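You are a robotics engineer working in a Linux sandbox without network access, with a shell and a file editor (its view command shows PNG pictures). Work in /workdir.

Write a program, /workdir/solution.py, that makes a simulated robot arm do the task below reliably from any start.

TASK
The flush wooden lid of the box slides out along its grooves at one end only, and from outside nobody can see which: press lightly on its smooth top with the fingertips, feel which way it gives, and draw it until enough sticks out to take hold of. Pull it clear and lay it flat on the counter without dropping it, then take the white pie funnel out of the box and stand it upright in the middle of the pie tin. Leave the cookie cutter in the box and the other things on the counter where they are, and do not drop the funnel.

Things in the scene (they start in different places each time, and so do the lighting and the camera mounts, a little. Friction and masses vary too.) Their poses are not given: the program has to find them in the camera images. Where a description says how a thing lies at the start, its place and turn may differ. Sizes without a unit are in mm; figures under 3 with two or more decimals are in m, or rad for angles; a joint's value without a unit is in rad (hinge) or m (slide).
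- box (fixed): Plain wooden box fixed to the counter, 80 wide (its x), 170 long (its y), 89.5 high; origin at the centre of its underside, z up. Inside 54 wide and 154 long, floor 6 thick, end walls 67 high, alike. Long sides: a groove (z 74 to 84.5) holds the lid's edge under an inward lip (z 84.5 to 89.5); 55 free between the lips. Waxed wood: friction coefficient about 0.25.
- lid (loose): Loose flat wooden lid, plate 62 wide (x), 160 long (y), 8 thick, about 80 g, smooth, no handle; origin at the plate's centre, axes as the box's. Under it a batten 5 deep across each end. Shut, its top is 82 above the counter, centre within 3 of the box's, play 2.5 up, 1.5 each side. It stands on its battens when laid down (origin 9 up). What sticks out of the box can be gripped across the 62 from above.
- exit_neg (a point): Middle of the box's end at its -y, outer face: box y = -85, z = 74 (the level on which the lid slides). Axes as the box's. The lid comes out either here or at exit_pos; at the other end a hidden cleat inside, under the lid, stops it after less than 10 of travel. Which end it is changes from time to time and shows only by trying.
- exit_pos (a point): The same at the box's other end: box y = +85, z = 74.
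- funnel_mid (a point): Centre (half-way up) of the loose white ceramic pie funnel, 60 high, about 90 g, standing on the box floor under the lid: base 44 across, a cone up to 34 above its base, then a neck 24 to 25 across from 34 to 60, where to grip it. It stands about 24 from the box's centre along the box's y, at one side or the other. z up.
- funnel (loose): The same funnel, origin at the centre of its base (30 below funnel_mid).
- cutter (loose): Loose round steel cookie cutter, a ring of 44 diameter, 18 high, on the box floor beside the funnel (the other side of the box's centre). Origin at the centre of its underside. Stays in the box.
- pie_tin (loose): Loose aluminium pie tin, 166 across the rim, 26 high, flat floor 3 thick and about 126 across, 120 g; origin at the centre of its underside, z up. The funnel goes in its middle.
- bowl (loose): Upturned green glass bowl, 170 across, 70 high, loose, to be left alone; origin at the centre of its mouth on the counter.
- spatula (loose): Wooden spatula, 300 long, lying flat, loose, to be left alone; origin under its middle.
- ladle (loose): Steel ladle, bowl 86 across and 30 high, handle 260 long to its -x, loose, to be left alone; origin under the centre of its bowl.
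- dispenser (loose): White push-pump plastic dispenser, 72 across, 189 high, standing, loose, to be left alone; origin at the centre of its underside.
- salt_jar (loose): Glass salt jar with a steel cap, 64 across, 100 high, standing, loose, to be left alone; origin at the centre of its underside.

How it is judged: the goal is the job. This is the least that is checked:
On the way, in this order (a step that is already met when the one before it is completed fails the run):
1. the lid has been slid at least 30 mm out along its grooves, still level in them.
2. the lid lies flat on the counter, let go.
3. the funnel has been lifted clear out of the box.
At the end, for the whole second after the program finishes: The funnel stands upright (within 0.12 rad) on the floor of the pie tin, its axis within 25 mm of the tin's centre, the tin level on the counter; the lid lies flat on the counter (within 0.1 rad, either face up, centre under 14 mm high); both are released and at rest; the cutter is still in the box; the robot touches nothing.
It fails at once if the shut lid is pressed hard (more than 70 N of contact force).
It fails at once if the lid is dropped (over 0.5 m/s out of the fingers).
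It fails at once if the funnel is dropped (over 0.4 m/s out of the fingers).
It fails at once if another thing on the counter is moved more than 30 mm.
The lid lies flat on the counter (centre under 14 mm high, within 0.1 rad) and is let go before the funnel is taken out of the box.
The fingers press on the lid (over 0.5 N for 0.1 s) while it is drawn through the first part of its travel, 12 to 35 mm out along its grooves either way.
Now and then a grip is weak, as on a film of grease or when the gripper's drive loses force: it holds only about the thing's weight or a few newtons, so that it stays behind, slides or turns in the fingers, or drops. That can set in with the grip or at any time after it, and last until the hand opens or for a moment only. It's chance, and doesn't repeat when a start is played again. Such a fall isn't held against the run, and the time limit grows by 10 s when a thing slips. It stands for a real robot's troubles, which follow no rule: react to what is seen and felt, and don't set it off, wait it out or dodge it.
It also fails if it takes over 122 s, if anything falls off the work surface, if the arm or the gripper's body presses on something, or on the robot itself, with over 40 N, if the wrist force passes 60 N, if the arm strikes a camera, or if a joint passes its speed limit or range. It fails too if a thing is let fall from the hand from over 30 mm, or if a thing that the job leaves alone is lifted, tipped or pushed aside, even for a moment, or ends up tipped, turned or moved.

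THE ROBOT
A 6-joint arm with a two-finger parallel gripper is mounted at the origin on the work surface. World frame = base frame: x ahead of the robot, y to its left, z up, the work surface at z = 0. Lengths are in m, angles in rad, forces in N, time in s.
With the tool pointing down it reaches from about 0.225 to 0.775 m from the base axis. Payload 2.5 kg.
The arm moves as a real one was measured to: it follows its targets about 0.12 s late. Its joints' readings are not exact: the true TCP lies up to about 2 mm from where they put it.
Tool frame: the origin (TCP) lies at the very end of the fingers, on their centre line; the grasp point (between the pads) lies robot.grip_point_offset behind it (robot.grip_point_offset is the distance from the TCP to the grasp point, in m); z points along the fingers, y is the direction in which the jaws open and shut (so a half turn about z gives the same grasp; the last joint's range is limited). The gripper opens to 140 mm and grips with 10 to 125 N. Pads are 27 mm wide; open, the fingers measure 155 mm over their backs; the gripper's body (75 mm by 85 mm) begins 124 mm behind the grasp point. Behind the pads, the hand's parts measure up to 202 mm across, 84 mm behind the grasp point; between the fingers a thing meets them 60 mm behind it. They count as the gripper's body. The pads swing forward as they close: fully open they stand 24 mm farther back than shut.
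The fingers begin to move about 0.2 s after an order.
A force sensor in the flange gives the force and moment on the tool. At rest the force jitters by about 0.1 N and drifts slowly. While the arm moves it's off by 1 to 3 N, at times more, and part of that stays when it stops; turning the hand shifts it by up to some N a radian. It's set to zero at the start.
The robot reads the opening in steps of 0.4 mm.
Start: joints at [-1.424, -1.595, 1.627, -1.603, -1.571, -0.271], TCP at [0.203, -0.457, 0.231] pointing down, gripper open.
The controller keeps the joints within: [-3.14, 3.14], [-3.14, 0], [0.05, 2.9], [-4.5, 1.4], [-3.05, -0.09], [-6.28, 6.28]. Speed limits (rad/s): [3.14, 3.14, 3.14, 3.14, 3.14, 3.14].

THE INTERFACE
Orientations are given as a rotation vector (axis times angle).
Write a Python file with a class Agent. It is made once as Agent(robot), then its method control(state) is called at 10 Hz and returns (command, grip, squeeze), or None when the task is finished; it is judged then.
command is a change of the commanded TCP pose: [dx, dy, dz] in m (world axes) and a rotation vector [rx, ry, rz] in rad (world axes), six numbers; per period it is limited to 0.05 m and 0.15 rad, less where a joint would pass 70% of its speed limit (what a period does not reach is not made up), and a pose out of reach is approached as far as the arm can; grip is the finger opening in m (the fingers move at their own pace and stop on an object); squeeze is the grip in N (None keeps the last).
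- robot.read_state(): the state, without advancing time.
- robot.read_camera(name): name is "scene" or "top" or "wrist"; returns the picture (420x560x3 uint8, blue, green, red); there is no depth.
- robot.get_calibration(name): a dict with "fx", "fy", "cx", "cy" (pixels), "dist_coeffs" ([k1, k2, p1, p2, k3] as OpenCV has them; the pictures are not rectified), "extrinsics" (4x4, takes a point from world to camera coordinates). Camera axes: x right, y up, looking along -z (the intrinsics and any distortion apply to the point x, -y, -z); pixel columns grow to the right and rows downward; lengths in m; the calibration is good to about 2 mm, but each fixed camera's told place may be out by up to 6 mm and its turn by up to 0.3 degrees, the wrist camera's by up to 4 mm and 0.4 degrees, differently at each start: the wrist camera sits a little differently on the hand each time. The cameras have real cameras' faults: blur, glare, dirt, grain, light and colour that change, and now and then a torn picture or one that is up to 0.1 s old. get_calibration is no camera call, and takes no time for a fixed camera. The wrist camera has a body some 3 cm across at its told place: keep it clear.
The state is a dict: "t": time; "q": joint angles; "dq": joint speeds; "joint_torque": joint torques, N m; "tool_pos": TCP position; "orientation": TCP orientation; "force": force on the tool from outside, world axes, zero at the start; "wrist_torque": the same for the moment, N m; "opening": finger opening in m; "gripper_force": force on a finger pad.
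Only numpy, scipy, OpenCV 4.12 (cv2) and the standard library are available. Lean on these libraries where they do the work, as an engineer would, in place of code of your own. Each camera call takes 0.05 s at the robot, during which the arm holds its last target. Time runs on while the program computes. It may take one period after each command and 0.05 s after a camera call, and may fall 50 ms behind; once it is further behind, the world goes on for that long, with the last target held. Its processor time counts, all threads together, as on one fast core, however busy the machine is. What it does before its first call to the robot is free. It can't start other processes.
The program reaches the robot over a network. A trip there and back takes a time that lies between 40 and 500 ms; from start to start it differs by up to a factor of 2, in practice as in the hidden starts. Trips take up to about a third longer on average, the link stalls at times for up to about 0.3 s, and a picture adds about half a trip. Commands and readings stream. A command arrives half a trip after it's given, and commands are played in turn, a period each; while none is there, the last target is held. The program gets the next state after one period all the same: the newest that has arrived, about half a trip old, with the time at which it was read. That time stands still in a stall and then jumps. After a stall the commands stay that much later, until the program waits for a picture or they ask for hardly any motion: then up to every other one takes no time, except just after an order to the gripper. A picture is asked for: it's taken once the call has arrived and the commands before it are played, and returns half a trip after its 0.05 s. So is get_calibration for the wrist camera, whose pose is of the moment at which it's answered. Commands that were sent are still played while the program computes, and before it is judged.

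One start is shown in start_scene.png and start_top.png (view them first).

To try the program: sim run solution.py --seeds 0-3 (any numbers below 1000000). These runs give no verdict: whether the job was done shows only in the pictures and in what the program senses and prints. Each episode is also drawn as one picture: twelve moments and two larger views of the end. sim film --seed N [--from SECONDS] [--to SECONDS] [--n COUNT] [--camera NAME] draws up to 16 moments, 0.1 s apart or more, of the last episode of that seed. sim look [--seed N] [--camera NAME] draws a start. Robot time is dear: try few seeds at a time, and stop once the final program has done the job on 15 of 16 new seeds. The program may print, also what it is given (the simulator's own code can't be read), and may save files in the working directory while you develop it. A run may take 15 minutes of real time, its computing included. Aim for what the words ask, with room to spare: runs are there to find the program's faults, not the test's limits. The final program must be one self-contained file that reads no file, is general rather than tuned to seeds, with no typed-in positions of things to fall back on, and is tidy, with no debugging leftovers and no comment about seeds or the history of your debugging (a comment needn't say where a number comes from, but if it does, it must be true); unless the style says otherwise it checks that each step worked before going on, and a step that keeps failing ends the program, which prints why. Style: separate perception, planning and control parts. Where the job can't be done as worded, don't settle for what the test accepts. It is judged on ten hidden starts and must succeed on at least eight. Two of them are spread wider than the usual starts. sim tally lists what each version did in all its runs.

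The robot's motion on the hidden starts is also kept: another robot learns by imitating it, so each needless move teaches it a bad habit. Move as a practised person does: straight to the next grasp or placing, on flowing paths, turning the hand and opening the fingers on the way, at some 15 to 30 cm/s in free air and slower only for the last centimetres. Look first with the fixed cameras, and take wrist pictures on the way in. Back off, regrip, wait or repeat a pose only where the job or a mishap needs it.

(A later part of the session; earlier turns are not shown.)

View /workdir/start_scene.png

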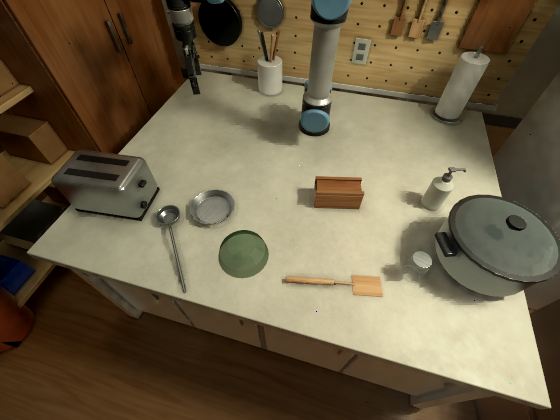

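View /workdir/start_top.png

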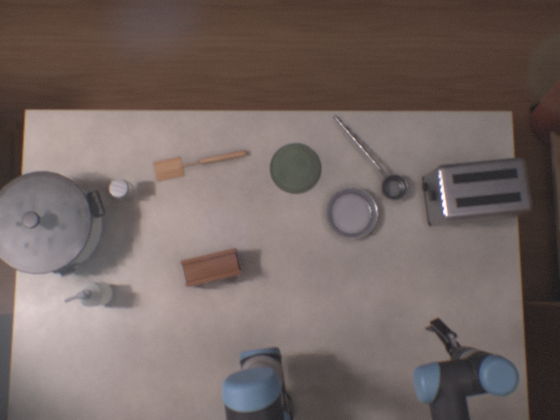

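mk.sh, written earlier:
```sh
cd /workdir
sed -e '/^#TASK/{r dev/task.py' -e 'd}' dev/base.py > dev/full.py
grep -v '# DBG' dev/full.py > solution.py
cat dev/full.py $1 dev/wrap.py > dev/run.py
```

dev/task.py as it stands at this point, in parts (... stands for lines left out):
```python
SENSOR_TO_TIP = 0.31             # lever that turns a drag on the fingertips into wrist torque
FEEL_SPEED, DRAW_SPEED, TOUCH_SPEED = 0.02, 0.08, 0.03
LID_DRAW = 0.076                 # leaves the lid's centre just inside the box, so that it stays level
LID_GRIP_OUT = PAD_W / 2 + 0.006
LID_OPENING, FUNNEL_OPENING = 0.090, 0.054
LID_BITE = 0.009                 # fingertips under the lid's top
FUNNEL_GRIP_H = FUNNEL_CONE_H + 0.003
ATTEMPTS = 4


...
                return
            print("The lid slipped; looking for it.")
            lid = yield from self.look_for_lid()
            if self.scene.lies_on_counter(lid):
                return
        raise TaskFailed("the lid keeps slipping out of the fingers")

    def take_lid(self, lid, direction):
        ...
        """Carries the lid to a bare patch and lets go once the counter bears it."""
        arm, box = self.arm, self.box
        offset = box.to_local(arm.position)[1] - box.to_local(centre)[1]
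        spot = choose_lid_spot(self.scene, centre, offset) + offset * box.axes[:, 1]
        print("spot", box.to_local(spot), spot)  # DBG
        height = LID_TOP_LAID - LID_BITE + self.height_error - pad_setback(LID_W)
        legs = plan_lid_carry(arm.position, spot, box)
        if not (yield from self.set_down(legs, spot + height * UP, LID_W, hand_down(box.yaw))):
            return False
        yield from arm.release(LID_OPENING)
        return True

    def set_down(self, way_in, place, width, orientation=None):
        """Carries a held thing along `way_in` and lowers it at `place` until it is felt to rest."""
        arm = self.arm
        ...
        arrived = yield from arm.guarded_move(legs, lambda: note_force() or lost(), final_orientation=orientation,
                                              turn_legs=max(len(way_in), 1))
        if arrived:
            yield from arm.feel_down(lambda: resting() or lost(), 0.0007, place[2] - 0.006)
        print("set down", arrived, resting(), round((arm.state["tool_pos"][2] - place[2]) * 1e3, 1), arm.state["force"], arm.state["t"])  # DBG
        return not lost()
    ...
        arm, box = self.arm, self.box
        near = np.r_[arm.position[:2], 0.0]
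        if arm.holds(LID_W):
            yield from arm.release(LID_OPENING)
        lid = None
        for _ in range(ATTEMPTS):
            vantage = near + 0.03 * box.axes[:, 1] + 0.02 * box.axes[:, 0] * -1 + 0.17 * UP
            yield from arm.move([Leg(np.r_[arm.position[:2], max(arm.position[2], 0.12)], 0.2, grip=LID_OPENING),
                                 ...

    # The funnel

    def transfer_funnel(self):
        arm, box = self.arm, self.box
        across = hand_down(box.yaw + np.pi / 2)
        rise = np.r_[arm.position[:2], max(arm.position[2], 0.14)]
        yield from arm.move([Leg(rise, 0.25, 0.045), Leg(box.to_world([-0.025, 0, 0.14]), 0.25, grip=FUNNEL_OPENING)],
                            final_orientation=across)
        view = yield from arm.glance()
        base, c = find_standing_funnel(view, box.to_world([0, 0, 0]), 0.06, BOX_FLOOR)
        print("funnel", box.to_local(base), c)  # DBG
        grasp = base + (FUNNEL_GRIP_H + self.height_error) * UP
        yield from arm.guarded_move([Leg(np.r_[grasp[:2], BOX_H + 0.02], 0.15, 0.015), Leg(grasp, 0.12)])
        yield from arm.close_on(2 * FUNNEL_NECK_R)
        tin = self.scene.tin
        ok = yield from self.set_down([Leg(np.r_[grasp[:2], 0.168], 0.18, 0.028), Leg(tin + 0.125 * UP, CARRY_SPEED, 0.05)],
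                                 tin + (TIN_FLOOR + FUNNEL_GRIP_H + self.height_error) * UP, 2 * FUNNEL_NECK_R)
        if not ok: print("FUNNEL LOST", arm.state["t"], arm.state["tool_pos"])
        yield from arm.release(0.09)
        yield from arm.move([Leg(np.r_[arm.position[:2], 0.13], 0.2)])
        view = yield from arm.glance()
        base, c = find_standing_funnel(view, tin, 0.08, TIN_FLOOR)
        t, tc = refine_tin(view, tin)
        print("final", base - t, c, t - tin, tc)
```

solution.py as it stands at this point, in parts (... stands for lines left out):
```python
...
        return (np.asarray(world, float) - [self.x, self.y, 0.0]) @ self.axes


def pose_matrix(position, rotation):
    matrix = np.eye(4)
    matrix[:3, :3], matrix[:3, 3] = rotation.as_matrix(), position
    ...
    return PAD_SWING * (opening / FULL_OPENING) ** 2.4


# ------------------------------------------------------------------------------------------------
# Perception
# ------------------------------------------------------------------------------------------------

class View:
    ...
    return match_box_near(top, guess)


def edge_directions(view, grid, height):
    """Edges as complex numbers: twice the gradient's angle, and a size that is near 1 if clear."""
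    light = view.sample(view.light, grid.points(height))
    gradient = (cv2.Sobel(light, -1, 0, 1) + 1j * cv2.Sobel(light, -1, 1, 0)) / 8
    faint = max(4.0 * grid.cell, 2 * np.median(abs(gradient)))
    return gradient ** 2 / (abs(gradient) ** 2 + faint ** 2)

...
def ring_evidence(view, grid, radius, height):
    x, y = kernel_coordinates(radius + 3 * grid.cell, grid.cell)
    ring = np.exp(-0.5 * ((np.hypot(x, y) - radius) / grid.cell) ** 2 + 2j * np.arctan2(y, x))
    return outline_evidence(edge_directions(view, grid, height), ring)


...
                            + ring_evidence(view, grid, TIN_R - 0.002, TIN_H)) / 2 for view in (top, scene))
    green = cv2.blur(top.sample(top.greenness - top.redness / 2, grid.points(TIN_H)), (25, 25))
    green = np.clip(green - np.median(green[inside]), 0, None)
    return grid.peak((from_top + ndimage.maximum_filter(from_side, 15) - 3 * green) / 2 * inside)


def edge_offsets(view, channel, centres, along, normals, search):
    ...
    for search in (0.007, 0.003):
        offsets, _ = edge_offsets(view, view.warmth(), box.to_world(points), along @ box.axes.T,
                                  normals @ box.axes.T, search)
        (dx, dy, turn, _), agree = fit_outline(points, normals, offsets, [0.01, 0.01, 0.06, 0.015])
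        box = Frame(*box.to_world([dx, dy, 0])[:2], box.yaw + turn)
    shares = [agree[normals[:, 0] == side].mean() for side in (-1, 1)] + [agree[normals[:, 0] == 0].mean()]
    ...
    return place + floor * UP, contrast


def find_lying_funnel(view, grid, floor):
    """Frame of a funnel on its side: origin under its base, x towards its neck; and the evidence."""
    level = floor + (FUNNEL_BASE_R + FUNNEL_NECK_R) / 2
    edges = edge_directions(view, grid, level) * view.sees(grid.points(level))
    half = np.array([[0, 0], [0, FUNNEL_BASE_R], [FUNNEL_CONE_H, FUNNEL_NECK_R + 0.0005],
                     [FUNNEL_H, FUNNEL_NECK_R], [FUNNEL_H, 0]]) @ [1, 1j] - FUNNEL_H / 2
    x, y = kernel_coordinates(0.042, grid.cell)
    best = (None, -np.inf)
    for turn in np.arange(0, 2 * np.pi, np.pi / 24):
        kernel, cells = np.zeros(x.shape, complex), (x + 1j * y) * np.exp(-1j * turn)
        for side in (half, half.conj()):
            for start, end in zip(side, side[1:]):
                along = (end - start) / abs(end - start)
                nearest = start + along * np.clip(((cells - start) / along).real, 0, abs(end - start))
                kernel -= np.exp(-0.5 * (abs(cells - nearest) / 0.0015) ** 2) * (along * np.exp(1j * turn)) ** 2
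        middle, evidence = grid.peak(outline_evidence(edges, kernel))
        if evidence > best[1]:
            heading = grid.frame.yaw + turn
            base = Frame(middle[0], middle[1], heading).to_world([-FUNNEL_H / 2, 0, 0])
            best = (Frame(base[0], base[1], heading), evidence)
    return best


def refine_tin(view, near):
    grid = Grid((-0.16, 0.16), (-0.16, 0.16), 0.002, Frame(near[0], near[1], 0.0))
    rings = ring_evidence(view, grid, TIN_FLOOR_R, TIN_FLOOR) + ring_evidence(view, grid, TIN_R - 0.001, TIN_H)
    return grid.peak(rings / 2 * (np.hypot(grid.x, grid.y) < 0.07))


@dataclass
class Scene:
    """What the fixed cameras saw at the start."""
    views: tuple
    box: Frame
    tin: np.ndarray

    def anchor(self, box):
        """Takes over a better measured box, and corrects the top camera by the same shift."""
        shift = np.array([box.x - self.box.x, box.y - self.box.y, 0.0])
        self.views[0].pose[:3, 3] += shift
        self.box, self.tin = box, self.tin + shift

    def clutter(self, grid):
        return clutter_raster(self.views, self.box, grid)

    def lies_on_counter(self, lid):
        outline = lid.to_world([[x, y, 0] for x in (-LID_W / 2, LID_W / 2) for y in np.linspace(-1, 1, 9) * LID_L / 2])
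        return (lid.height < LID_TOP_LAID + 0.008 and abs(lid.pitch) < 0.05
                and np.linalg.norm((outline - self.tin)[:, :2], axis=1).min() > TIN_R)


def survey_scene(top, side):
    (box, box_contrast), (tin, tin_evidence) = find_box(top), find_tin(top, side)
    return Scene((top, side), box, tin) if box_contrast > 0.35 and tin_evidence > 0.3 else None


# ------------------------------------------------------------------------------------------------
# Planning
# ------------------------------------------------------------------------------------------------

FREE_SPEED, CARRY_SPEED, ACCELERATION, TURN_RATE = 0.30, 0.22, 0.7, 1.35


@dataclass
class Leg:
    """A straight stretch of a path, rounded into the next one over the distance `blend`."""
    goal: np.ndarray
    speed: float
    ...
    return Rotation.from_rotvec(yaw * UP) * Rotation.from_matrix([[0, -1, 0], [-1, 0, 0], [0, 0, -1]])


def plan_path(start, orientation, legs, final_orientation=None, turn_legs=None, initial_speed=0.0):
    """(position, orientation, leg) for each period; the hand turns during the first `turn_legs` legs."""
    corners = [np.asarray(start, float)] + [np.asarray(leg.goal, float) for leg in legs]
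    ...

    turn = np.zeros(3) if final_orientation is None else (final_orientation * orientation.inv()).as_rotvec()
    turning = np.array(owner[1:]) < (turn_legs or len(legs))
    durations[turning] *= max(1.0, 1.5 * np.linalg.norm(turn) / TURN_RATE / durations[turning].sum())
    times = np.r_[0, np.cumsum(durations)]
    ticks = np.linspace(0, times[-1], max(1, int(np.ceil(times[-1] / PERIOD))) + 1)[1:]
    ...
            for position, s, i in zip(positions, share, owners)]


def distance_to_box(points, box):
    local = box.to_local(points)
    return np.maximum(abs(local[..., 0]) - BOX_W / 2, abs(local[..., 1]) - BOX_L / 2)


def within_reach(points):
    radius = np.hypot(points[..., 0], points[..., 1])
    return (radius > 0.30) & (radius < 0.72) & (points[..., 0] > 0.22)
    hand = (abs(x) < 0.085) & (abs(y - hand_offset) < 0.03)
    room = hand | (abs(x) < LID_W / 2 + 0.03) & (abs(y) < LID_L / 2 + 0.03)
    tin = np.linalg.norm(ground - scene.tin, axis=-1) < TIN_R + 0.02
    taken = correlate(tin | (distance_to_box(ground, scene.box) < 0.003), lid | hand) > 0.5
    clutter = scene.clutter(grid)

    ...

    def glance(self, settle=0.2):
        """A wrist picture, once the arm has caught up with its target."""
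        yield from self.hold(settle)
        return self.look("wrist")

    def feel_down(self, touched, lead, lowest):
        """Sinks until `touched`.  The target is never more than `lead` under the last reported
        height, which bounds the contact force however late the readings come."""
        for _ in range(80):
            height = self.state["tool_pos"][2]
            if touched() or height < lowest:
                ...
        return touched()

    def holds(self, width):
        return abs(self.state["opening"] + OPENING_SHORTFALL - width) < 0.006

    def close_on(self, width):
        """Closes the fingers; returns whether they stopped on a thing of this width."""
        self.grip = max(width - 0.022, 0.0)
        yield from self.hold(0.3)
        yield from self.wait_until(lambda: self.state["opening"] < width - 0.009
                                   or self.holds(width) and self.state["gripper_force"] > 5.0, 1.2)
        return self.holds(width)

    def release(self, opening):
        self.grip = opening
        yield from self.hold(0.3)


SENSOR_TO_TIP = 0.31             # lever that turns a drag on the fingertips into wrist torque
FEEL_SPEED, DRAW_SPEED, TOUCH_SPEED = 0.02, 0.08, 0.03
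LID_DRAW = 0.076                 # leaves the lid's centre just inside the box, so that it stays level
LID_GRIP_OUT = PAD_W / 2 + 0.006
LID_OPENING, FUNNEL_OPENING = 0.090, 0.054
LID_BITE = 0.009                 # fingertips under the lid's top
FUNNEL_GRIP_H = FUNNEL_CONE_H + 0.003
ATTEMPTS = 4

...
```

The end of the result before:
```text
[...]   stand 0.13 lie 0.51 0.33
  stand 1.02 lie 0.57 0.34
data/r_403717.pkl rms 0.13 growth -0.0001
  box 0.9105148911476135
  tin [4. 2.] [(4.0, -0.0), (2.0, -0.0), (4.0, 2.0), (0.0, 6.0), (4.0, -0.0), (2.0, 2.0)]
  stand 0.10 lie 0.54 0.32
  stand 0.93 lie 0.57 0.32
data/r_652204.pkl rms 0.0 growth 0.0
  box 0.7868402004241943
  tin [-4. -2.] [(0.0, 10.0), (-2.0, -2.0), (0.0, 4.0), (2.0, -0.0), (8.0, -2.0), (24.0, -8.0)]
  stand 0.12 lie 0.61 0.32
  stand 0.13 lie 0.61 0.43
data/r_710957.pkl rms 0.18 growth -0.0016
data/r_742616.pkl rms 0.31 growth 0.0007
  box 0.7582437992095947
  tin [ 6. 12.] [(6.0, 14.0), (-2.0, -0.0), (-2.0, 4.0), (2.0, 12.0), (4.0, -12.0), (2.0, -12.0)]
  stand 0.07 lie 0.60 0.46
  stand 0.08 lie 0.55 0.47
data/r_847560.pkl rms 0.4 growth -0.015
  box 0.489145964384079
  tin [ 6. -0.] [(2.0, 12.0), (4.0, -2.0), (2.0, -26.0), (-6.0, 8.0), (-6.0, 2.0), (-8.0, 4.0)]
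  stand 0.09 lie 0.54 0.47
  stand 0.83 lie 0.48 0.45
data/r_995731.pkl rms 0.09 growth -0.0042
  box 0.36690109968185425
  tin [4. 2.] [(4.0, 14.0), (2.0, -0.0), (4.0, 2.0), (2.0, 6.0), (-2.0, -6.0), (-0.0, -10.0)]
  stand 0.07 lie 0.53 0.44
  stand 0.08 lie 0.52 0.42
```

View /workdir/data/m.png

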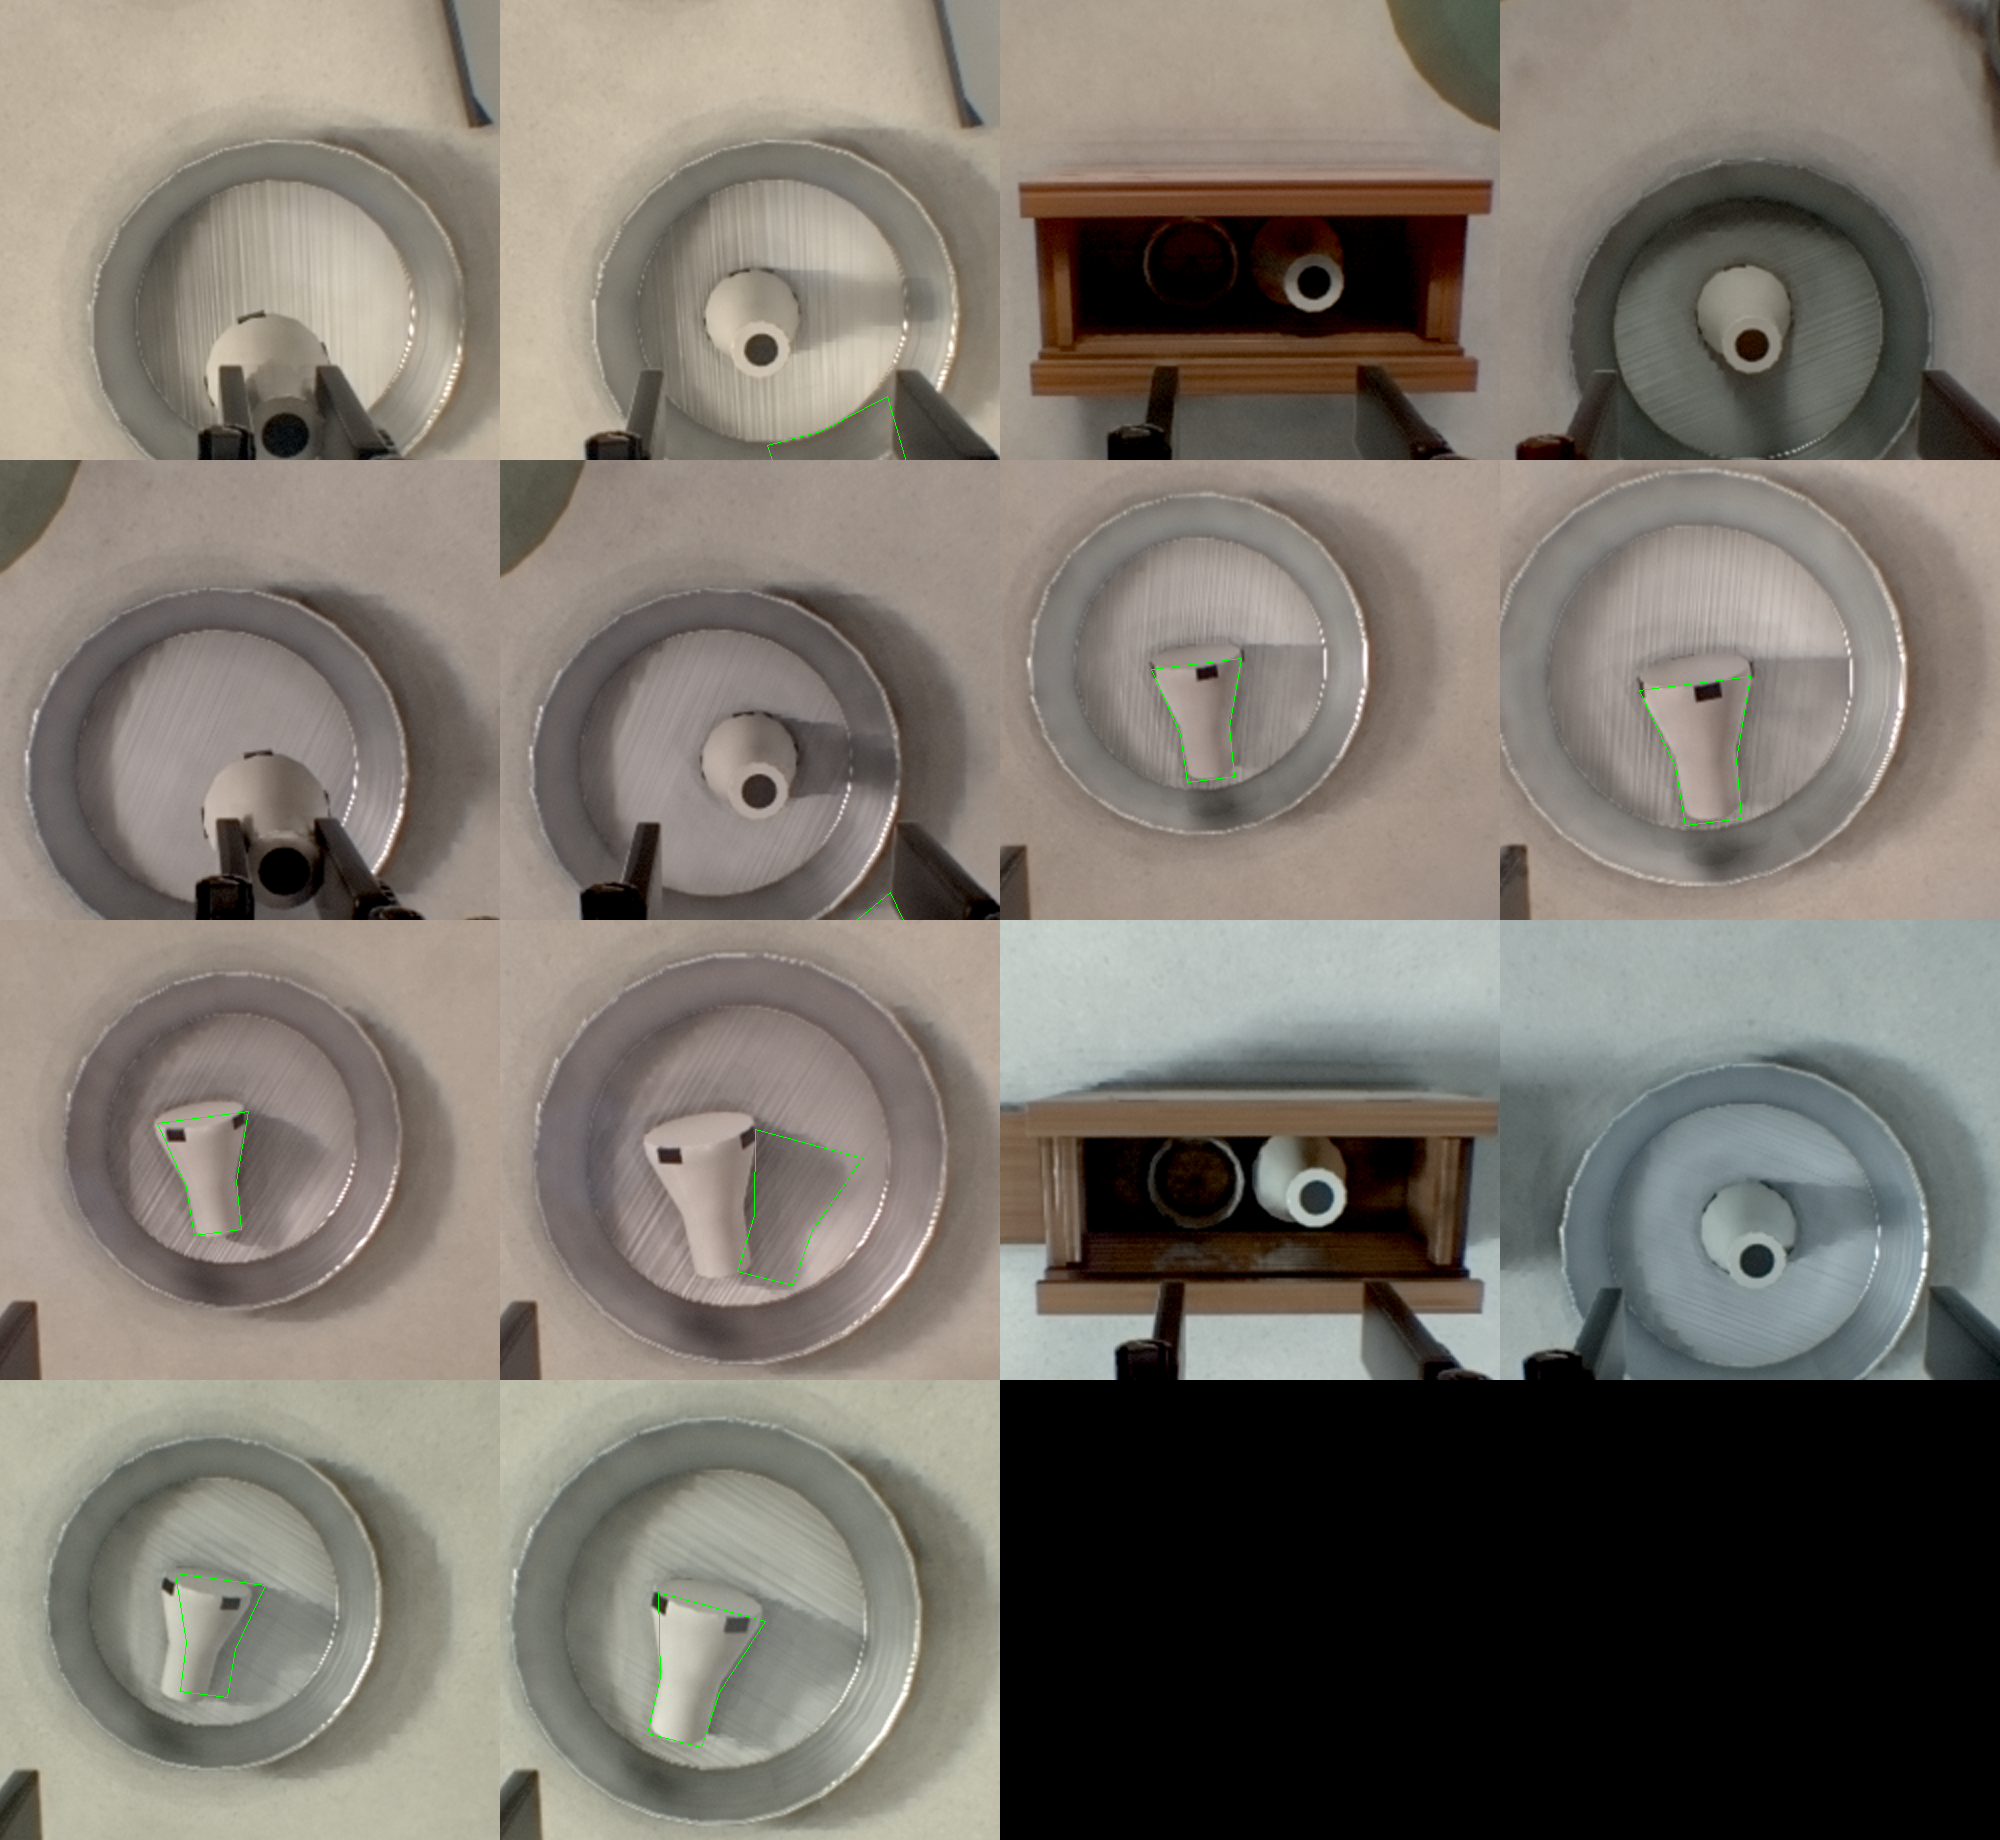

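```bash
cd /workdir; python3 - <<'E'
s=open('dev/base.py').read()
s=s.replace("[0.01, 0.01, 0.06, 0.015]","[0.01, 0.01, 0.06, 0.025]")
s=s.replace('''    return grid.peak((from_top + ndimage.maximum_filter(from_side, 15) - 3 * green) / 2 * inside)
''','''    rough, evidence = grid.peak((from_top + ndimage.maximum_filter(from_side, 15) - 3 * green) / 2 * inside)
    grid = Grid((-0.12, 0.12), (-0.12, 0.12), 0.002, Frame(rough[0], rough[1], 0.0))
    rim = ring_evidence(top, grid, TIN_R - 0.004, TIN_H)
    return grid.peak(rim * (np.hypot(grid.x, grid.y) < 0.02))[0], evidence
''')
a=s.index('def find_lying_funnel'); b=s.index('def refine_tin')
s=s[:a]+'''def find_lying_funnel(view, grid, floor):
    """Frame of a funnel on its side: origin under its base, x towards its neck; and the evidence.

    Both flanks must show as edges, round a body that is no darker than what lies beside it.
    """
    level = floor + (FUNNEL_BASE_R + FUNNEL_NECK_R) / 2
    points = grid.points(level)
    edges = edge_directions(view, grid, level, 0.012) * view.sees(points)
    white = view.sample(view.light - view.redness, points)
    white = np.clip(white - np.median(view.light - view.redness), -0.5, 0.15)
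    flank = np.array([0.003 + 1j * (FUNNEL_BASE_R - 0.001), FUNNEL_CONE_H + 1j * FUNNEL_NECK_R,
                      FUNNEL_H - 0.001 + 1j * FUNNEL_NECK_R, FUNNEL_H - 0.001]) - FUNNEL_H / 2
    x, y = kernel_coordinates(0.042, grid.cell)
    best = (None, -np.inf)
    for turn in np.arange(0, 2 * np.pi, np.pi / 24):
        cells, sides = (x + 1j * y) * np.exp(-1j * turn), []
        for corners in (flank, flank.conj()):
            kernel = np.zeros(x.shape, complex)
            for start, end in zip(corners, corners[1:]):
                along = (end - start) / abs(end - start)
                nearest = start + along * np.clip(((cells - start) / along).real, 0, abs(end - start))
                kernel -= np.exp(-0.5 * (abs(cells - nearest) / 0.001) ** 2) * (along * np.exp(1j * turn)) ** 2
            sides.append(outline_evidence(edges, kernel))
        radius = np.interp(cells.real, flank.real[:3], flank.imag[:3])
        outside = np.maximum(abs(cells.imag) - radius, abs(cells.real) - FUNNEL_H / 2)
        body, beside = (outside < -0.003) & (cells.real > -0.018), (outside > 0.001) & (outside < 0.005)
        brighter = correlate(white, body / body.sum() - 0.7 * beside / beside.sum())
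        middle, evidence = grid.peak(0.7 * np.minimum(*sides) + 0.3 * np.maximum(*sides) + brighter.clip(max=0.2))
        if evidence > best[1]:
            heading = grid.frame.yaw + turn
            base = Frame(middle[0], middle[1], heading).to_world([-FUNNEL_H / 2, 0, 0])
            best = (Frame(base[0], base[1], heading), evidence)
    return best


@dataclass
class Funnel:
    """The centre of its base on the level it rests on; if it lies, the heading of its neck."""
    base: np.ndarray
    heading: float | None = None


def find_funnel(view, scene, near, reach):
    """The funnel, standing or lying, within reach of this place, or None."""
    grid = Grid((-reach, reach), (-reach, reach), 0.001, Frame(near[0], near[1], 0.0))
    base, contrast = find_standing_funnel(view, grid, scene.floor_at(near))
    print("standing", base, round(contrast, 2))  # DBG
    if contrast > 0.3:
        return Funnel(find_standing_funnel(view, grid, scene.floor_at(base))[0])
    base, contrast = find_funnel_in_box(view, scene.box)
    if contrast > 0.15:
        return Funnel(base)
    grid = Grid((-reach, reach), (-reach, reach), 0.0015, grid.frame)
    frame, evidence = find_lying_funnel(view, grid, scene.floor_at(near))
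    print("lying", frame, round(evidence, 2))  # DBG
    if evidence > 0.4:
        return Funnel(frame.to_world(scene.floor_at(frame.to_world([FUNNEL_H / 2, 0, 0])) * UP), frame.yaw)
    return None


def find_funnel_in_box(view, box):
    base, contrast = find_standing_funnel(view, Grid((-0.03, 0.03), (-0.08, 0.08), 0.001, box), BOX_FLOOR, True)
    return base, contrast if abs(box.to_local(base)[0]) < 0.01 else 0.0


'''+s[b:]
s=s.replace("def edge_directions(view, grid, height):","def edge_directions(view, grid, height, faint):").replace("    faint = max(4.0 * grid.cell, 2 *","    faint = max(faint, 2 *").replace("edge_directions(view, grid, height), ring)","edge_directions(view, grid, height, 4.0 * grid.cell), ring)")
s=s.replace('''    tin: np.ndarray

    def anchor''','''    tin: np.ndarray
    lid: Frame | None = None     # once it lies on the counter

    def anchor''')
s=s.replace('''    def lies_on_counter''','''    def floor_at(self, point):
        """The level on which a thing at this place rests."""
        if distance_to_rectangle(point, self.box, BOX_W, BOX_L) < 0:
            return BOX_FLOOR
        if np.linalg.norm((point - self.tin)[:2]) < TIN_R:
            return TIN_FLOOR
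        if self.lid is not None and distance_to_rectangle(point, self.lid, LID_W, LID_L) < 0:
            return LID_TOP_LAID
        return 0.0

    def occupied(self, points):
        """Which of these places the box, the tin or the laid lid take up."""
        taken = distance_to_box(points, self.box) < 0.003
        taken |= np.linalg.norm((points - self.tin)[..., :2], axis=-1) < TIN_R + 0.02
        if self.lid is not None:
            taken |= distance_to_rectangle(points, self.lid, LID_W, LID_L) < 0.01
        return taken

    def lies_on_counter''')
a=s.index('def distance_to_box'); b=s.index('def within_reach')
s=s[:a]+s[b:]
s=s.replace('''def pose_matrix''','''def distance_to_rectangle(points, frame, width, length):
    local = frame.to_local(points)
    return np.maximum(abs(local[..., 0]) - width / 2, abs(local[..., 1]) - length / 2)


def distance_to_box(points, box):
    return distance_to_rectangle(points, box, BOX_W, BOX_L)


def pose_matrix''')
s=s.replace("taken = correlate(tin | (distance_to_box(ground, scene.box) < 0.003), lid | hand) > 0.5","taken = correlate(scene.occupied(ground), lid | hand) > 0.5")
s=s.replace('''def plan_path(start, orientation, legs, final_orientation=None, turn_legs=None, initial_speed=0.0):''','''def nearest_half_turn(orientation, current):
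    """Of a grasp and the same grasp with the fingers swapped, the one that needs less turning."""
    swapped = orientation * Rotation.from_rotvec(np.pi * UP)
    return min(orientation, swapped, key=lambda choice: (choice * current.inv()).magnitude())


def plan_path(start, orientation, legs, final_orientation=None, turn_legs=None, initial_speed=0.0):''')
s=s.replace("    durations[turning] *= max(1.0, 1.5 * np.linalg.norm(turn) / TURN_RATE / durations[turning].sum())",
"""    turn_time = 1.5 * np.linalg.norm(turn / [TILT_RATE, TILT_RATE, TURN_RATE])
    durations[turning] *= max(1.0, turn_time / durations[turning].sum())""")
s=s.replace("FREE_SPEED, CARRY_SPEED, ACCELERATION, TURN_RATE = 0.30, 0.22, 0.7, 1.35\n","""FREE_SPEED, CARRY_SPEED, ACCELERATION, TURN_RATE, TILT_RATE = 0.30, 0.22, 0.7, 1.3, 0.8
LID_GRIP_OUT = PAD_W / 2 + 0.006         # centre of the pads beyond the box's end
LID_BITE = 0.009                         # fingertips under the lid's top
FUNNEL_GRIP_H = FUNNEL_CONE_H + 0.003    # fingertips above the standing funnel's base
FUNNEL_DROOP = np.arctan2(FUNNEL_BASE_R - FUNNEL_NECK_R, FUNNEL_H)    # of its axis when it lies
LEAN = (np.pi / 2 + FUNNEL_DROOP) / 2    # the hand leans this far one way, then the other, to stand it up
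""")
s=s.replace('''# ------------------------------------------------------------------------------------------------
# Control''','''def plan_standing_grasp(funnel, box, current):
    """Pose of the hand round the neck of a standing funnel, the fingers clear of the box's walls."""
    local = box.to_local(funnel.base)
    orientation = hand_down(box.yaw + np.pi / 2)
    if distance_to_box(funnel.base, box) < 0:
        local[1] = np.clip(local[1], -0.043, 0.043)
    elif abs(local[0]) < BOX_W / 2 + 0.02 and abs(local[1]) < BOX_L / 2 + 0.08:
        orientation = hand_down(box.yaw)
    return box.to_world(local) + FUNNEL_GRIP_H * UP, nearest_half_turn(orientation, current)


def plan_lying_grasp(funnel, lean, current):
    """Pose of the hand across the neck of a lying funnel, leaning towards the neck's end."""
    frame = Frame(funnel.base[0], funnel.base[1], funnel.heading)
    upright = nearest_half_turn(hand_down(funnel.heading + np.pi / 2), current)
    clearance = 0.002 + PAD_W / 2 * np.sin(lean)
    position = frame.to_world([0.046 - 0.008 * np.sin(lean), 0, funnel.base[2] + clearance])
    return position, Rotation.from_rotvec(lean * frame.axes[:, 1]) * upright


def plan_standing_up(funnel, position, orientation, tin):
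    """Pose of the hand that stands a funnel, gripped lying at the given pose, in the tin."""
    frame = Frame(funnel.base[0], funnel.base[1], funnel.heading)
    base = frame.to_world([0, 0, funnel.base[2] + FUNNEL_BASE_R * np.cos(FUNNEL_DROOP)])
    away = np.arctan2(tin[1], tin[0]) - np.radians(125)     # the wrist ends up on the robot's side
    turn = Rotation.from_rotvec((away + np.pi - funnel.heading) * UP) * Rotation.from_rotvec(-2 * LEAN * frame.axes[:, 1])
    return tin + TIN_FLOOR * UP + turn.apply(position - base), turn * orientation


def choose_funnel_spot(scene):
    """A bare patch on which to lay the funnel, neck to the left, with room for the leaning hand."""
    grid = Grid((0.10, 0.90), (-0.70, 0.70), 0.005)
    ground = grid.points(0.0)
    x, y = kernel_coordinates(0.26, grid.cell)
    near = (abs(x) < 0.08) & (y > -0.04) & (y < 0.12)
    lean = (abs(x) < 0.08) & (y > -0.04)
    taken = (correlate(scene.occupied(ground), near) + correlate(distance_to_box(ground, scene.box) < 0, lean)) > 0.5
    cost = np.hypot(grid.x - 0.42, grid.y + 0.1) + 2.5 * correlate(scene.clutter(grid), lean / lean.sum())
    usable = ~taken & within_reach(ground) & (grid.x > 0.31) & (grid.y < 0.25)
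    return Funnel(grid.peak(np.where(usable, -cost, -np.inf))[0], np.pi / 2)


# ------------------------------------------------------------------------------------------------
# Control''')
s=s.replace('''        return abs(self.state["opening"] + OPENING_SHORTFALL - width) < 0.006
''','''        return -0.006 < self.state["opening"] + OPENING_SHORTFALL - width < 0.014
''')
a=s.index('    def close_on'); b=s.index('    def release')
s=s[:a]+'''    def close_on(self, width):
        """Closes the fingers on a thing of this width, anew if the grip feels weak; True if held."""
        opening = self.grip

        def firm():
            return self.holds(width) and self.state["gripper_force"] > self.squeeze / 2

        def empty():
            return self.state["opening"] < width - 0.009

        for _ in range(3):
            self.grip = max(width - 0.022, 0.0)
            yield from self.hold(0.3)
            if (yield from self.wait_until(lambda: firm() or empty(), 1.3)) or not self.holds(width):
                return firm()
            print("The grip is weak; gripping again.")
            yield from self.release(opening)
        return False

'''+s[b:]
s=s.replace('''        yield from self.hold(settle)
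        return self.look("wrist")
''','''        yield from self.hold(settle)
        view = self.look("wrist")
        if np.linalg.norm(self.state["tool_pos"] - self.position) > 0.004 and abs(self.state["dq"]).max() < 0.01:
            self.position = np.array(self.state["tool_pos"], float)     # the target was out of reach
            self.orientation = Rotation.from_rotvec(self.state["orientation"])
        return view
''')
s=s.replace("for _ in range(80):","for _ in range(150):")
open('dev/base.py','w').write(s)

t=open('dev/task.py').read()
for l in ("LID_GRIP_OUT = PAD_W / 2 + 0.006\n","LID_BITE = 0.009                 # fingertips under the lid's top\n","FUNNEL_GRIP_H = FUNNEL_CONE_H + 0.003\n"): t=t.replace(l,"")
t=t.replace("0.090, 0.054","0.090, 0.044")
t=t.replace("place[2] - 0.006)","place[2] - 0.025)")
t=t.replace("            if self.scene.lies_on_counter(lid):\n","            if self.scene.lies_on_counter(lid):\n                self.scene.lid = lid.frame\n")
t=t.replace('''        spot = choose_lid_spot(self.scene, centre, offset) + offset * box.axes[:, 1]
''','''        middle = choose_lid_spot(self.scene, centre, offset)
        spot = middle + offset * box.axes[:, 1]
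''').replace('''        yield from arm.release(LID_OPENING)
        return True
''','''        yield from arm.release(LID_OPENING)
        self.scene.lid = Frame(middle[0], middle[1], box.yaw)
        return True
''')
a=t.index('    def transfer_funnel')
t=t[:a]+'''    def transfer_funnel(self):
        """Stands the funnel in the middle of the tin, going after it if it slips."""
        funnel = yield from self.look_into_box()
        staged = None
        for _ in range(2 * ATTEMPTS):
            if funnel.heading is None:
                placed = yield from self.place_standing(funnel)
            elif staged is not None and np.linalg.norm(funnel.base - staged.base) < 0.04:
                placed = yield from self.stand_up(funnel)
            else:
                staged = choose_funnel_spot(self.scene)
                placed = yield from self.move_lying(funnel, staged)
            if not placed:
                print("The funnel slipped; looking for it.")
            funnel = yield from self.look_for_funnel(placed)
            print("funnel", funnel, funnel.base - self.scene.tin, self.arm.state["t"])  # DBG
            if funnel.heading is None and np.linalg.norm((funnel.base - self.scene.tin)[:2]) < 0.013:
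                return
        raise TaskFailed("the funnel does not come to stand in the middle of the tin")

    def look_into_box(self):
        arm, box = self.arm, self.box
        rise = np.r_[arm.position[:2], max(arm.position[2], 0.14)]
        yield from arm.move([Leg(rise, 0.25, 0.04), Leg(box.to_world([-0.025, 0, 0.14]), 0.25, grip=FUNNEL_OPENING)],
                            final_orientation=hand_down(box.yaw + np.pi / 2))
        for _ in range(2):
            base, contrast = find_funnel_in_box((yield from arm.glance()), box)
            print("in box", box.to_local(base), round(contrast, 2))  # DBG
            if contrast > 0.12:
                return Funnel(base)
        return (yield from self.look_for_funnel(False))

    def grip_funnel(self, position, orientation):
        """Comes in along the fingers' direction and closes on the neck."""
        arm = self.arm
        position = position + self.height_error * UP
        back = -orientation.apply(UP)
        entry = position + back * (BOX_H + 0.02 - position[2]) / back[2] if back[2] > 0.99 else position + 0.08 * back
        legs = [Leg(entry, 0.18, 0.015, grip=FUNNEL_OPENING), Leg(position, 0.12)]
        if position[2] < FUNNEL_CONE_H:
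            legs[1:] = [Leg(position + 0.03 * back, 0.1, 0.0), Leg(position, TOUCH_SPEED)]
        yield from arm.guarded_move(legs, final_orientation=orientation, turn_legs=1)
        return (yield from arm.close_on(2 * FUNNEL_NECK_R))

    def carry_funnel(self, position, orientation, lift, arrive):
        """Lifts the funnel, sets it down with the hand at this pose, and lets go."""
        arm = self.arm
        way = [Leg(np.r_[arm.position[:2], lift], 0.18, 0.028), Leg(np.r_[position[:2], arrive], CARRY_SPEED, 0.05)]
        if not (yield from self.set_down(way, position + self.height_error * UP, 2 * FUNNEL_NECK_R, orientation)):
            return False
        yield from arm.release(0.08)
        return True

    def place_standing(self, funnel):
        if not (yield from self.grip_funnel(*plan_standing_grasp(funnel, self.box, self.arm.orientation))):
            return False
        place = self.scene.tin + (TIN_FLOOR + FUNNEL_GRIP_H) * UP
        return (yield from self.carry_funnel(place, None, 0.168, 0.125))

    def move_lying(self, funnel, spot):
        if not (yield from self.grip_funnel(*plan_lying_grasp(funnel, 0.0, self.arm.orientation))):
            return False
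        turned = Rotation.from_rotvec((spot.heading - funnel.heading) * UP) * self.arm.orientation
        return (yield from self.carry_funnel(*plan_lying_grasp(spot, 0.0, turned), 0.14, 0.12))

    def stand_up(self, funnel):
        grasp = plan_lying_grasp(funnel, LEAN, self.arm.orientation)
        if not (yield from self.grip_funnel(*grasp)):
            return False
        return (yield from self.carry_funnel(*plan_standing_up(funnel, *grasp, self.scene.tin), 0.18, 0.15))

    def look_for_funnel(self, just_placed):
        """Withdraws the hand and finds the funnel: where the hand was, or else along its way."""
        arm, scene = self.arm, self.scene
        near = np.r_[arm.state["tool_pos"][:2], 0.0]
        back = -arm.orientation.apply(UP)
        level = Rotation.align_vectors([UP], [back])[0] * arm.orientation
        yield from arm.move([Leg(np.r_[arm.position[:2], max(arm.position[2], 0.13)], 0.2,
                                 grip=None if just_placed else FUNNEL_OPENING)])
        if just_placed and back[2] > 0.99:
            view = yield from arm.glance()
            self.update_tin(view, near)
            funnel = find_funnel(view, scene, near, 0.06)
            if funnel is not None and funnel.heading is None:
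                return funnel
        box_centre = self.box.to_world([0, 0, 0])
        for place in (near, box_centre, (box_centre + scene.tin) / 2, scene.tin, near):
            for height, reach in ((0.17, 0.15), (0.13, 0.07)):
                vantage = np.r_[place[:2], height] - level.apply([0.05, -0.02, 0])
                yield from arm.move([Leg(vantage, 0.25, grip=FULL_OPENING)], final_orientation=level)
                view = yield from arm.glance(0.3)
                self.update_tin(view, place)
                funnel = find_funnel(view, scene, place, reach)
                if funnel is None:
                    break
                if np.linalg.norm((funnel.base - place)[:2]) < 0.06:
                    return funnel
                place = funnel.base
        raise TaskFailed("the funnel cannot be found")

    def update_tin(self, view, place):
        if np.linalg.norm((place - self.scene.tin)[:2]) < TIN_R:
            centre, evidence = refine_tin(view, self.scene.tin)
            print("tin moved by", centre - self.scene.tin, round(evidence, 2))  # DBG
            if evidence > 0.4:
                self.scene.tin = centre
'''
open('dev/task.py','w').write(t)
E
cat > dev/lay.py <<'E'
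_sd=Job.set_down
def _set_down(self,way,place,width,orientation=None):
    if width>0.04 or getattr(self,'did',0): return (yield from _sd(self,way,place,width,orientation))
    self.did=1; a=self.arm
    k=int(abs(self.box.x)*1e5)%3
    spot=np.array([0.36,-0.16,0]); 
    R=Rotation.from_rotvec(a.orientation.apply([0,1,0])*1.0)*a.orientation
    if R.apply([0,0,1])[0]<0: R=Rotation.from_rotvec(a.orientation.apply([0,1,0])*-1.0)*a.orientation
    R=Rotation.from_rotvec(UP*(1.3,-1.4,-1.9)[k])*R
    yield from a.move([way[0],Leg(spot+UP*.17,.2)])
    if not a.holds(width): return False
    yield from a.move([Leg(spot+UP*.06,.1),Leg(spot+UP*.040,.03)],final_orientation=R,turn_legs=1)
    yield from a.hold(.5); yield from a.release(.08); yield from a.hold(1)
    yield from a.move([Leg(a.position+UP*.1,.2)])
    return False
Job.set_down=_set_down
E
sh dev/mk.sh dev/lay.py; sim run dev/run.py --seeds 6,10,12 | sed 's/np.float64//g'
```

```text
seed 6: ran (67.73 s, 2.27 s of it while the program computed)
  peaks (forces smoothed over 0.04 s; joint_speed as a share of its limit): {'wrist_N': 32.58, 'joint_speed': 0.4}
  printed:
    survey 0.652 -0.032 -0.06 0.77 [ 0.477 -0.397  0.   ] 0.55
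    /workdir/data/r_710957.pkl
    2.4:0.29/6 4.2:0.28/6 6.2:0.50/6 8.2:0.50/6 protrusion -1 0.069
    pulled 0.16550000000000017 0.060426 28.235925436019897
    spot [ 3.57774943e-16 -2.05500000e-01  0.00000000e+00] [ 0.64600205 -0.2333175   0.        ]
    set down True True 0.5 [ 0.59879843 -0.8361134   2.00700581] 14.1667
    in box [0.001 0.026 0.006] 0.3
    The funnel slipped; looking for it.
    standing [ 0.37749662 -0.14900148  0.        ] 0.08
    lying Frame(x=(0.3629124040790669), y=(-0.16724482258481044), yaw=(1.7016960206944711)) 0.8
    funnel Funnel(base=array([ 0.3629124 , -0.16724482,  0.        ]), heading=(1.7016960206944711)) [-0.11970388  0.22590114  0.        ] 29.6417
    set down False False 26.1 [ 0.21104328  0.03422013 -0.17758475] 34.0583
    The funnel slipped; looking for it.
    standing [ 0.37298038 -0.13464923  0.        ] 0.15
    lying Frame(x=(0.3638961609930391), y=(-0.16789257128321994), yaw=(1.7016960206944711)) 0.94
    funnel Funnel(base=array([ 0.36389616, -0.16789257,  0.        ]), heading=(1.7016960206944711)) [-0.11872012  0.22525339  0.        ] 35.9667
    set down True True 0.1 [ 0.40402383 -0.04183847  4.06797925] 43.1583
    standing [ 0.47021051 -0.04006646  0.        ] 0.12
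    lying Frame(x=(0.42021051319072206), y=(-0.09906645748786014), yaw=(1.5707963267948966)) 0.73
    standing [ 0.43521051 -0.06806646  0.        ] 0.16
    lying Frame(x=(0.42171051319072217), y=(-0.09906645748786005), yaw=(1.5707963267948966)) 0.93
    funnel Funnel(base=array([ 0.42171051, -0.09906646,  0.        ]), heading=(1.5707963267948966)) [-0.06090577  0.2940795   0.        ] 46.825
    set down True True 5.0 [-2.50676484 -1.43193627 26.7124449 ] 55.6
    tin moved by [-0.01   0.002  0.   ] 0.61
    standing [ 0.48788717 -0.39345734  0.003     ] 0.89
    funnel Funnel(base=array([ 0.48788717, -0.39345734,  0.003     ]), heading=None) [ 0.01527089 -0.00231138  0.003     ] 59.2167
    set down True True 0.1 [-0.22872387 -3.91087364  3.10678609] 64.4833
    tin moved by [-0.002  0.002  0.   ] 0.51
    standing [ 0.47178287 -0.39133603  0.003     ] 0.93
    funnel Funnel(base=array([ 0.47178287, -0.39133603,  0.003     ]), heading=None) [ 0.00116659 -0.00219007  0.003     ] 66.225
    Done: the lid lies on the counter and the funnel stands in the tin.
seed 10: ran (55.64 s, 1.98 s of it while the program computed)
  peaks (forces smoothed over 0.04 s; joint_speed as a share of its limit): {'wrist_N': 7.22, 'joint_speed': 0.48}
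  printed:
    survey 0.672 0.02 -0.17 0.79 [ 0.452 -0.424  0.   ] 0.64
    /workdir/data/r_096830.pkl
    2.0:0.25/6 3.8:0.25/6 6.2:0.25/6 8.0:0.25/6 9.8:0.25/6 11.8:0.25/6 14.1:0.25/6 protrusion 1 0.067
    pulled 0.16600000000000018 0.060426 28.36306929588318
    spot [-0.03   0.207  0.   ] [0.68074467 0.23033366 0.        ]
    set down True True 0.4 [-0.40653521  0.48889214  2.6151742 ] 15.5917
    in box [0.001 0.026 0.006] 0.78
    The funnel slipped; looking for it.
    standing [ 0.26502317 -0.01100268  0.        ] 0.43
    standing [0.22502317 0.02099732 0.        ] 0.02
    lying Frame(x=(0.2987798236235799), y=(-0.03091846625059101), yaw=(0.1308996938995747)) 0.13
    standing [0.5809565  0.17022586 0.006     ] 0.84
    standing [0.6409565  0.12222586 0.        ] 0.08
    lying Frame(x=(0.6255407140043815), y=(0.26946920094076265), yaw=(4.843288674284264)) 0.37
    standing [ 0.47096505 -0.05164362  0.        ] 0.42
    standing [ 0.40096505 -0.12164362  0.        ] 0.06
    lying Frame(x=(0.385487280120937), y=(0.02562095264484387), yaw=(6.021385919380436)) 0.16
    tin moved by [ 1.11022302e-16 -2.00000000e-03  0.00000000e+00] 0.74
    standing [ 0.36097361 -0.27351309  0.003     ] 0.66
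    standing [ 0.36197361 -0.20451309  0.        ] 0.06
    lying Frame(x=(0.3878893958148367), y=(-0.23375643835722626), yaw=(1.7016960206944711)) 0.3
    standing [ 0.26502317 -0.01100268  0.        ] 0.42
    standing [ 0.20302317 -0.08100268  0.        ] 0.02
    lying Frame(x=(0.2987798236235799), y=(-0.03091846625059101), yaw=(0.1308996938995747)) 0.14
    Stopped: the funnel cannot be found
seed 12: ran (53.01 s, 2.78 s of it while the program computed)
  peaks (forces smoothed over 0.04 s; joint_speed as a share of its limit): {'wrist_N': 44.06, 'joint_speed': 0.47}
  printed:
    survey 0.518 0.17 -0.17 0.86 [ 0.56  -0.346  0.   ] 0.59
    /workdir/data/r_328887.pkl
    1.5:0.31/8 3.2:0.29/8 5.4:0.30/8 7.4:0.29/8 9.4:0.30/8 11.4:0.29/8 13.4:0.30/8 protrusion 1 0.066
    pulled 0.16300000000000017 0.060053 32.52830386161804
    spot [0.085 0.141 0.   ] [0.62600461 0.29619013 0.        ]
    set down False False 74.1 [-2.95708687 31.57181236  1.83446758] 13.9333
    in box [-0.002 -0.025  0.006] 0.62
    The funnel slipped; looking for it.
    standing [ 0.26019309 -0.01102476  0.        ] 0.6
    standing [0.32919309 0.04697524 0.        ] 0.02
    lying Frame(x=(0.21889249248436654), y=(-0.010261912422905962), yaw=(5.6286868376817125)) 0.19
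    standing [0.42016369 0.31908027 0.006     ] 0.82
    standing [0.35016369 0.25008027 0.        ] 0.04
    lying Frame(x=(0.45992033987871894), y=(0.27366447951875283), yaw=(0.1308996938995747)) 0.33
    standing [0.44115513 0.06094974 0.        ] 0.09
    lying Frame(x=(0.7178984764225215), y=(-0.060134475140264515), yaw=(3.2724923474893677)) 0.43
    standing [ 0.74789848 -0.05513448  0.        ] 0.09
    lying Frame(x=(0.70848269065592), y=(-0.13887782098147883), yaw=(1.4398966328953218)) 0.45
    tin moved by [0.006 0.002 0.   ] 0.63
    standing [ 0.46214658 -0.19718079  0.003     ] 0.68
    standing [ 0.40014658 -0.14418079  0.        ] 0.07
    lying Frame(x=(0.5533629614180195), y=(-0.1406612900700388), yaw=(2.748893571891069)) 0.23
    standing [ 0.26019309 -0.01102476  0.        ] 0.66
    standing [ 0.30219309 -0.08102476  0.        ] 0.02
    lying Frame(x=(0.3104559355633652), y=(0.00017464449809539637), yaw=(2.22529479629277)) 0.2
    Stopped: the funnel cannot be found
seed 6 drawn, picture: /workdir/pics/film_17_6.png
seed 10 drawn, picture: /workdir/pics/film_17_10.png
seed 12 drawn, picture: /workdir/pics/film_17_12.png
3 run
```

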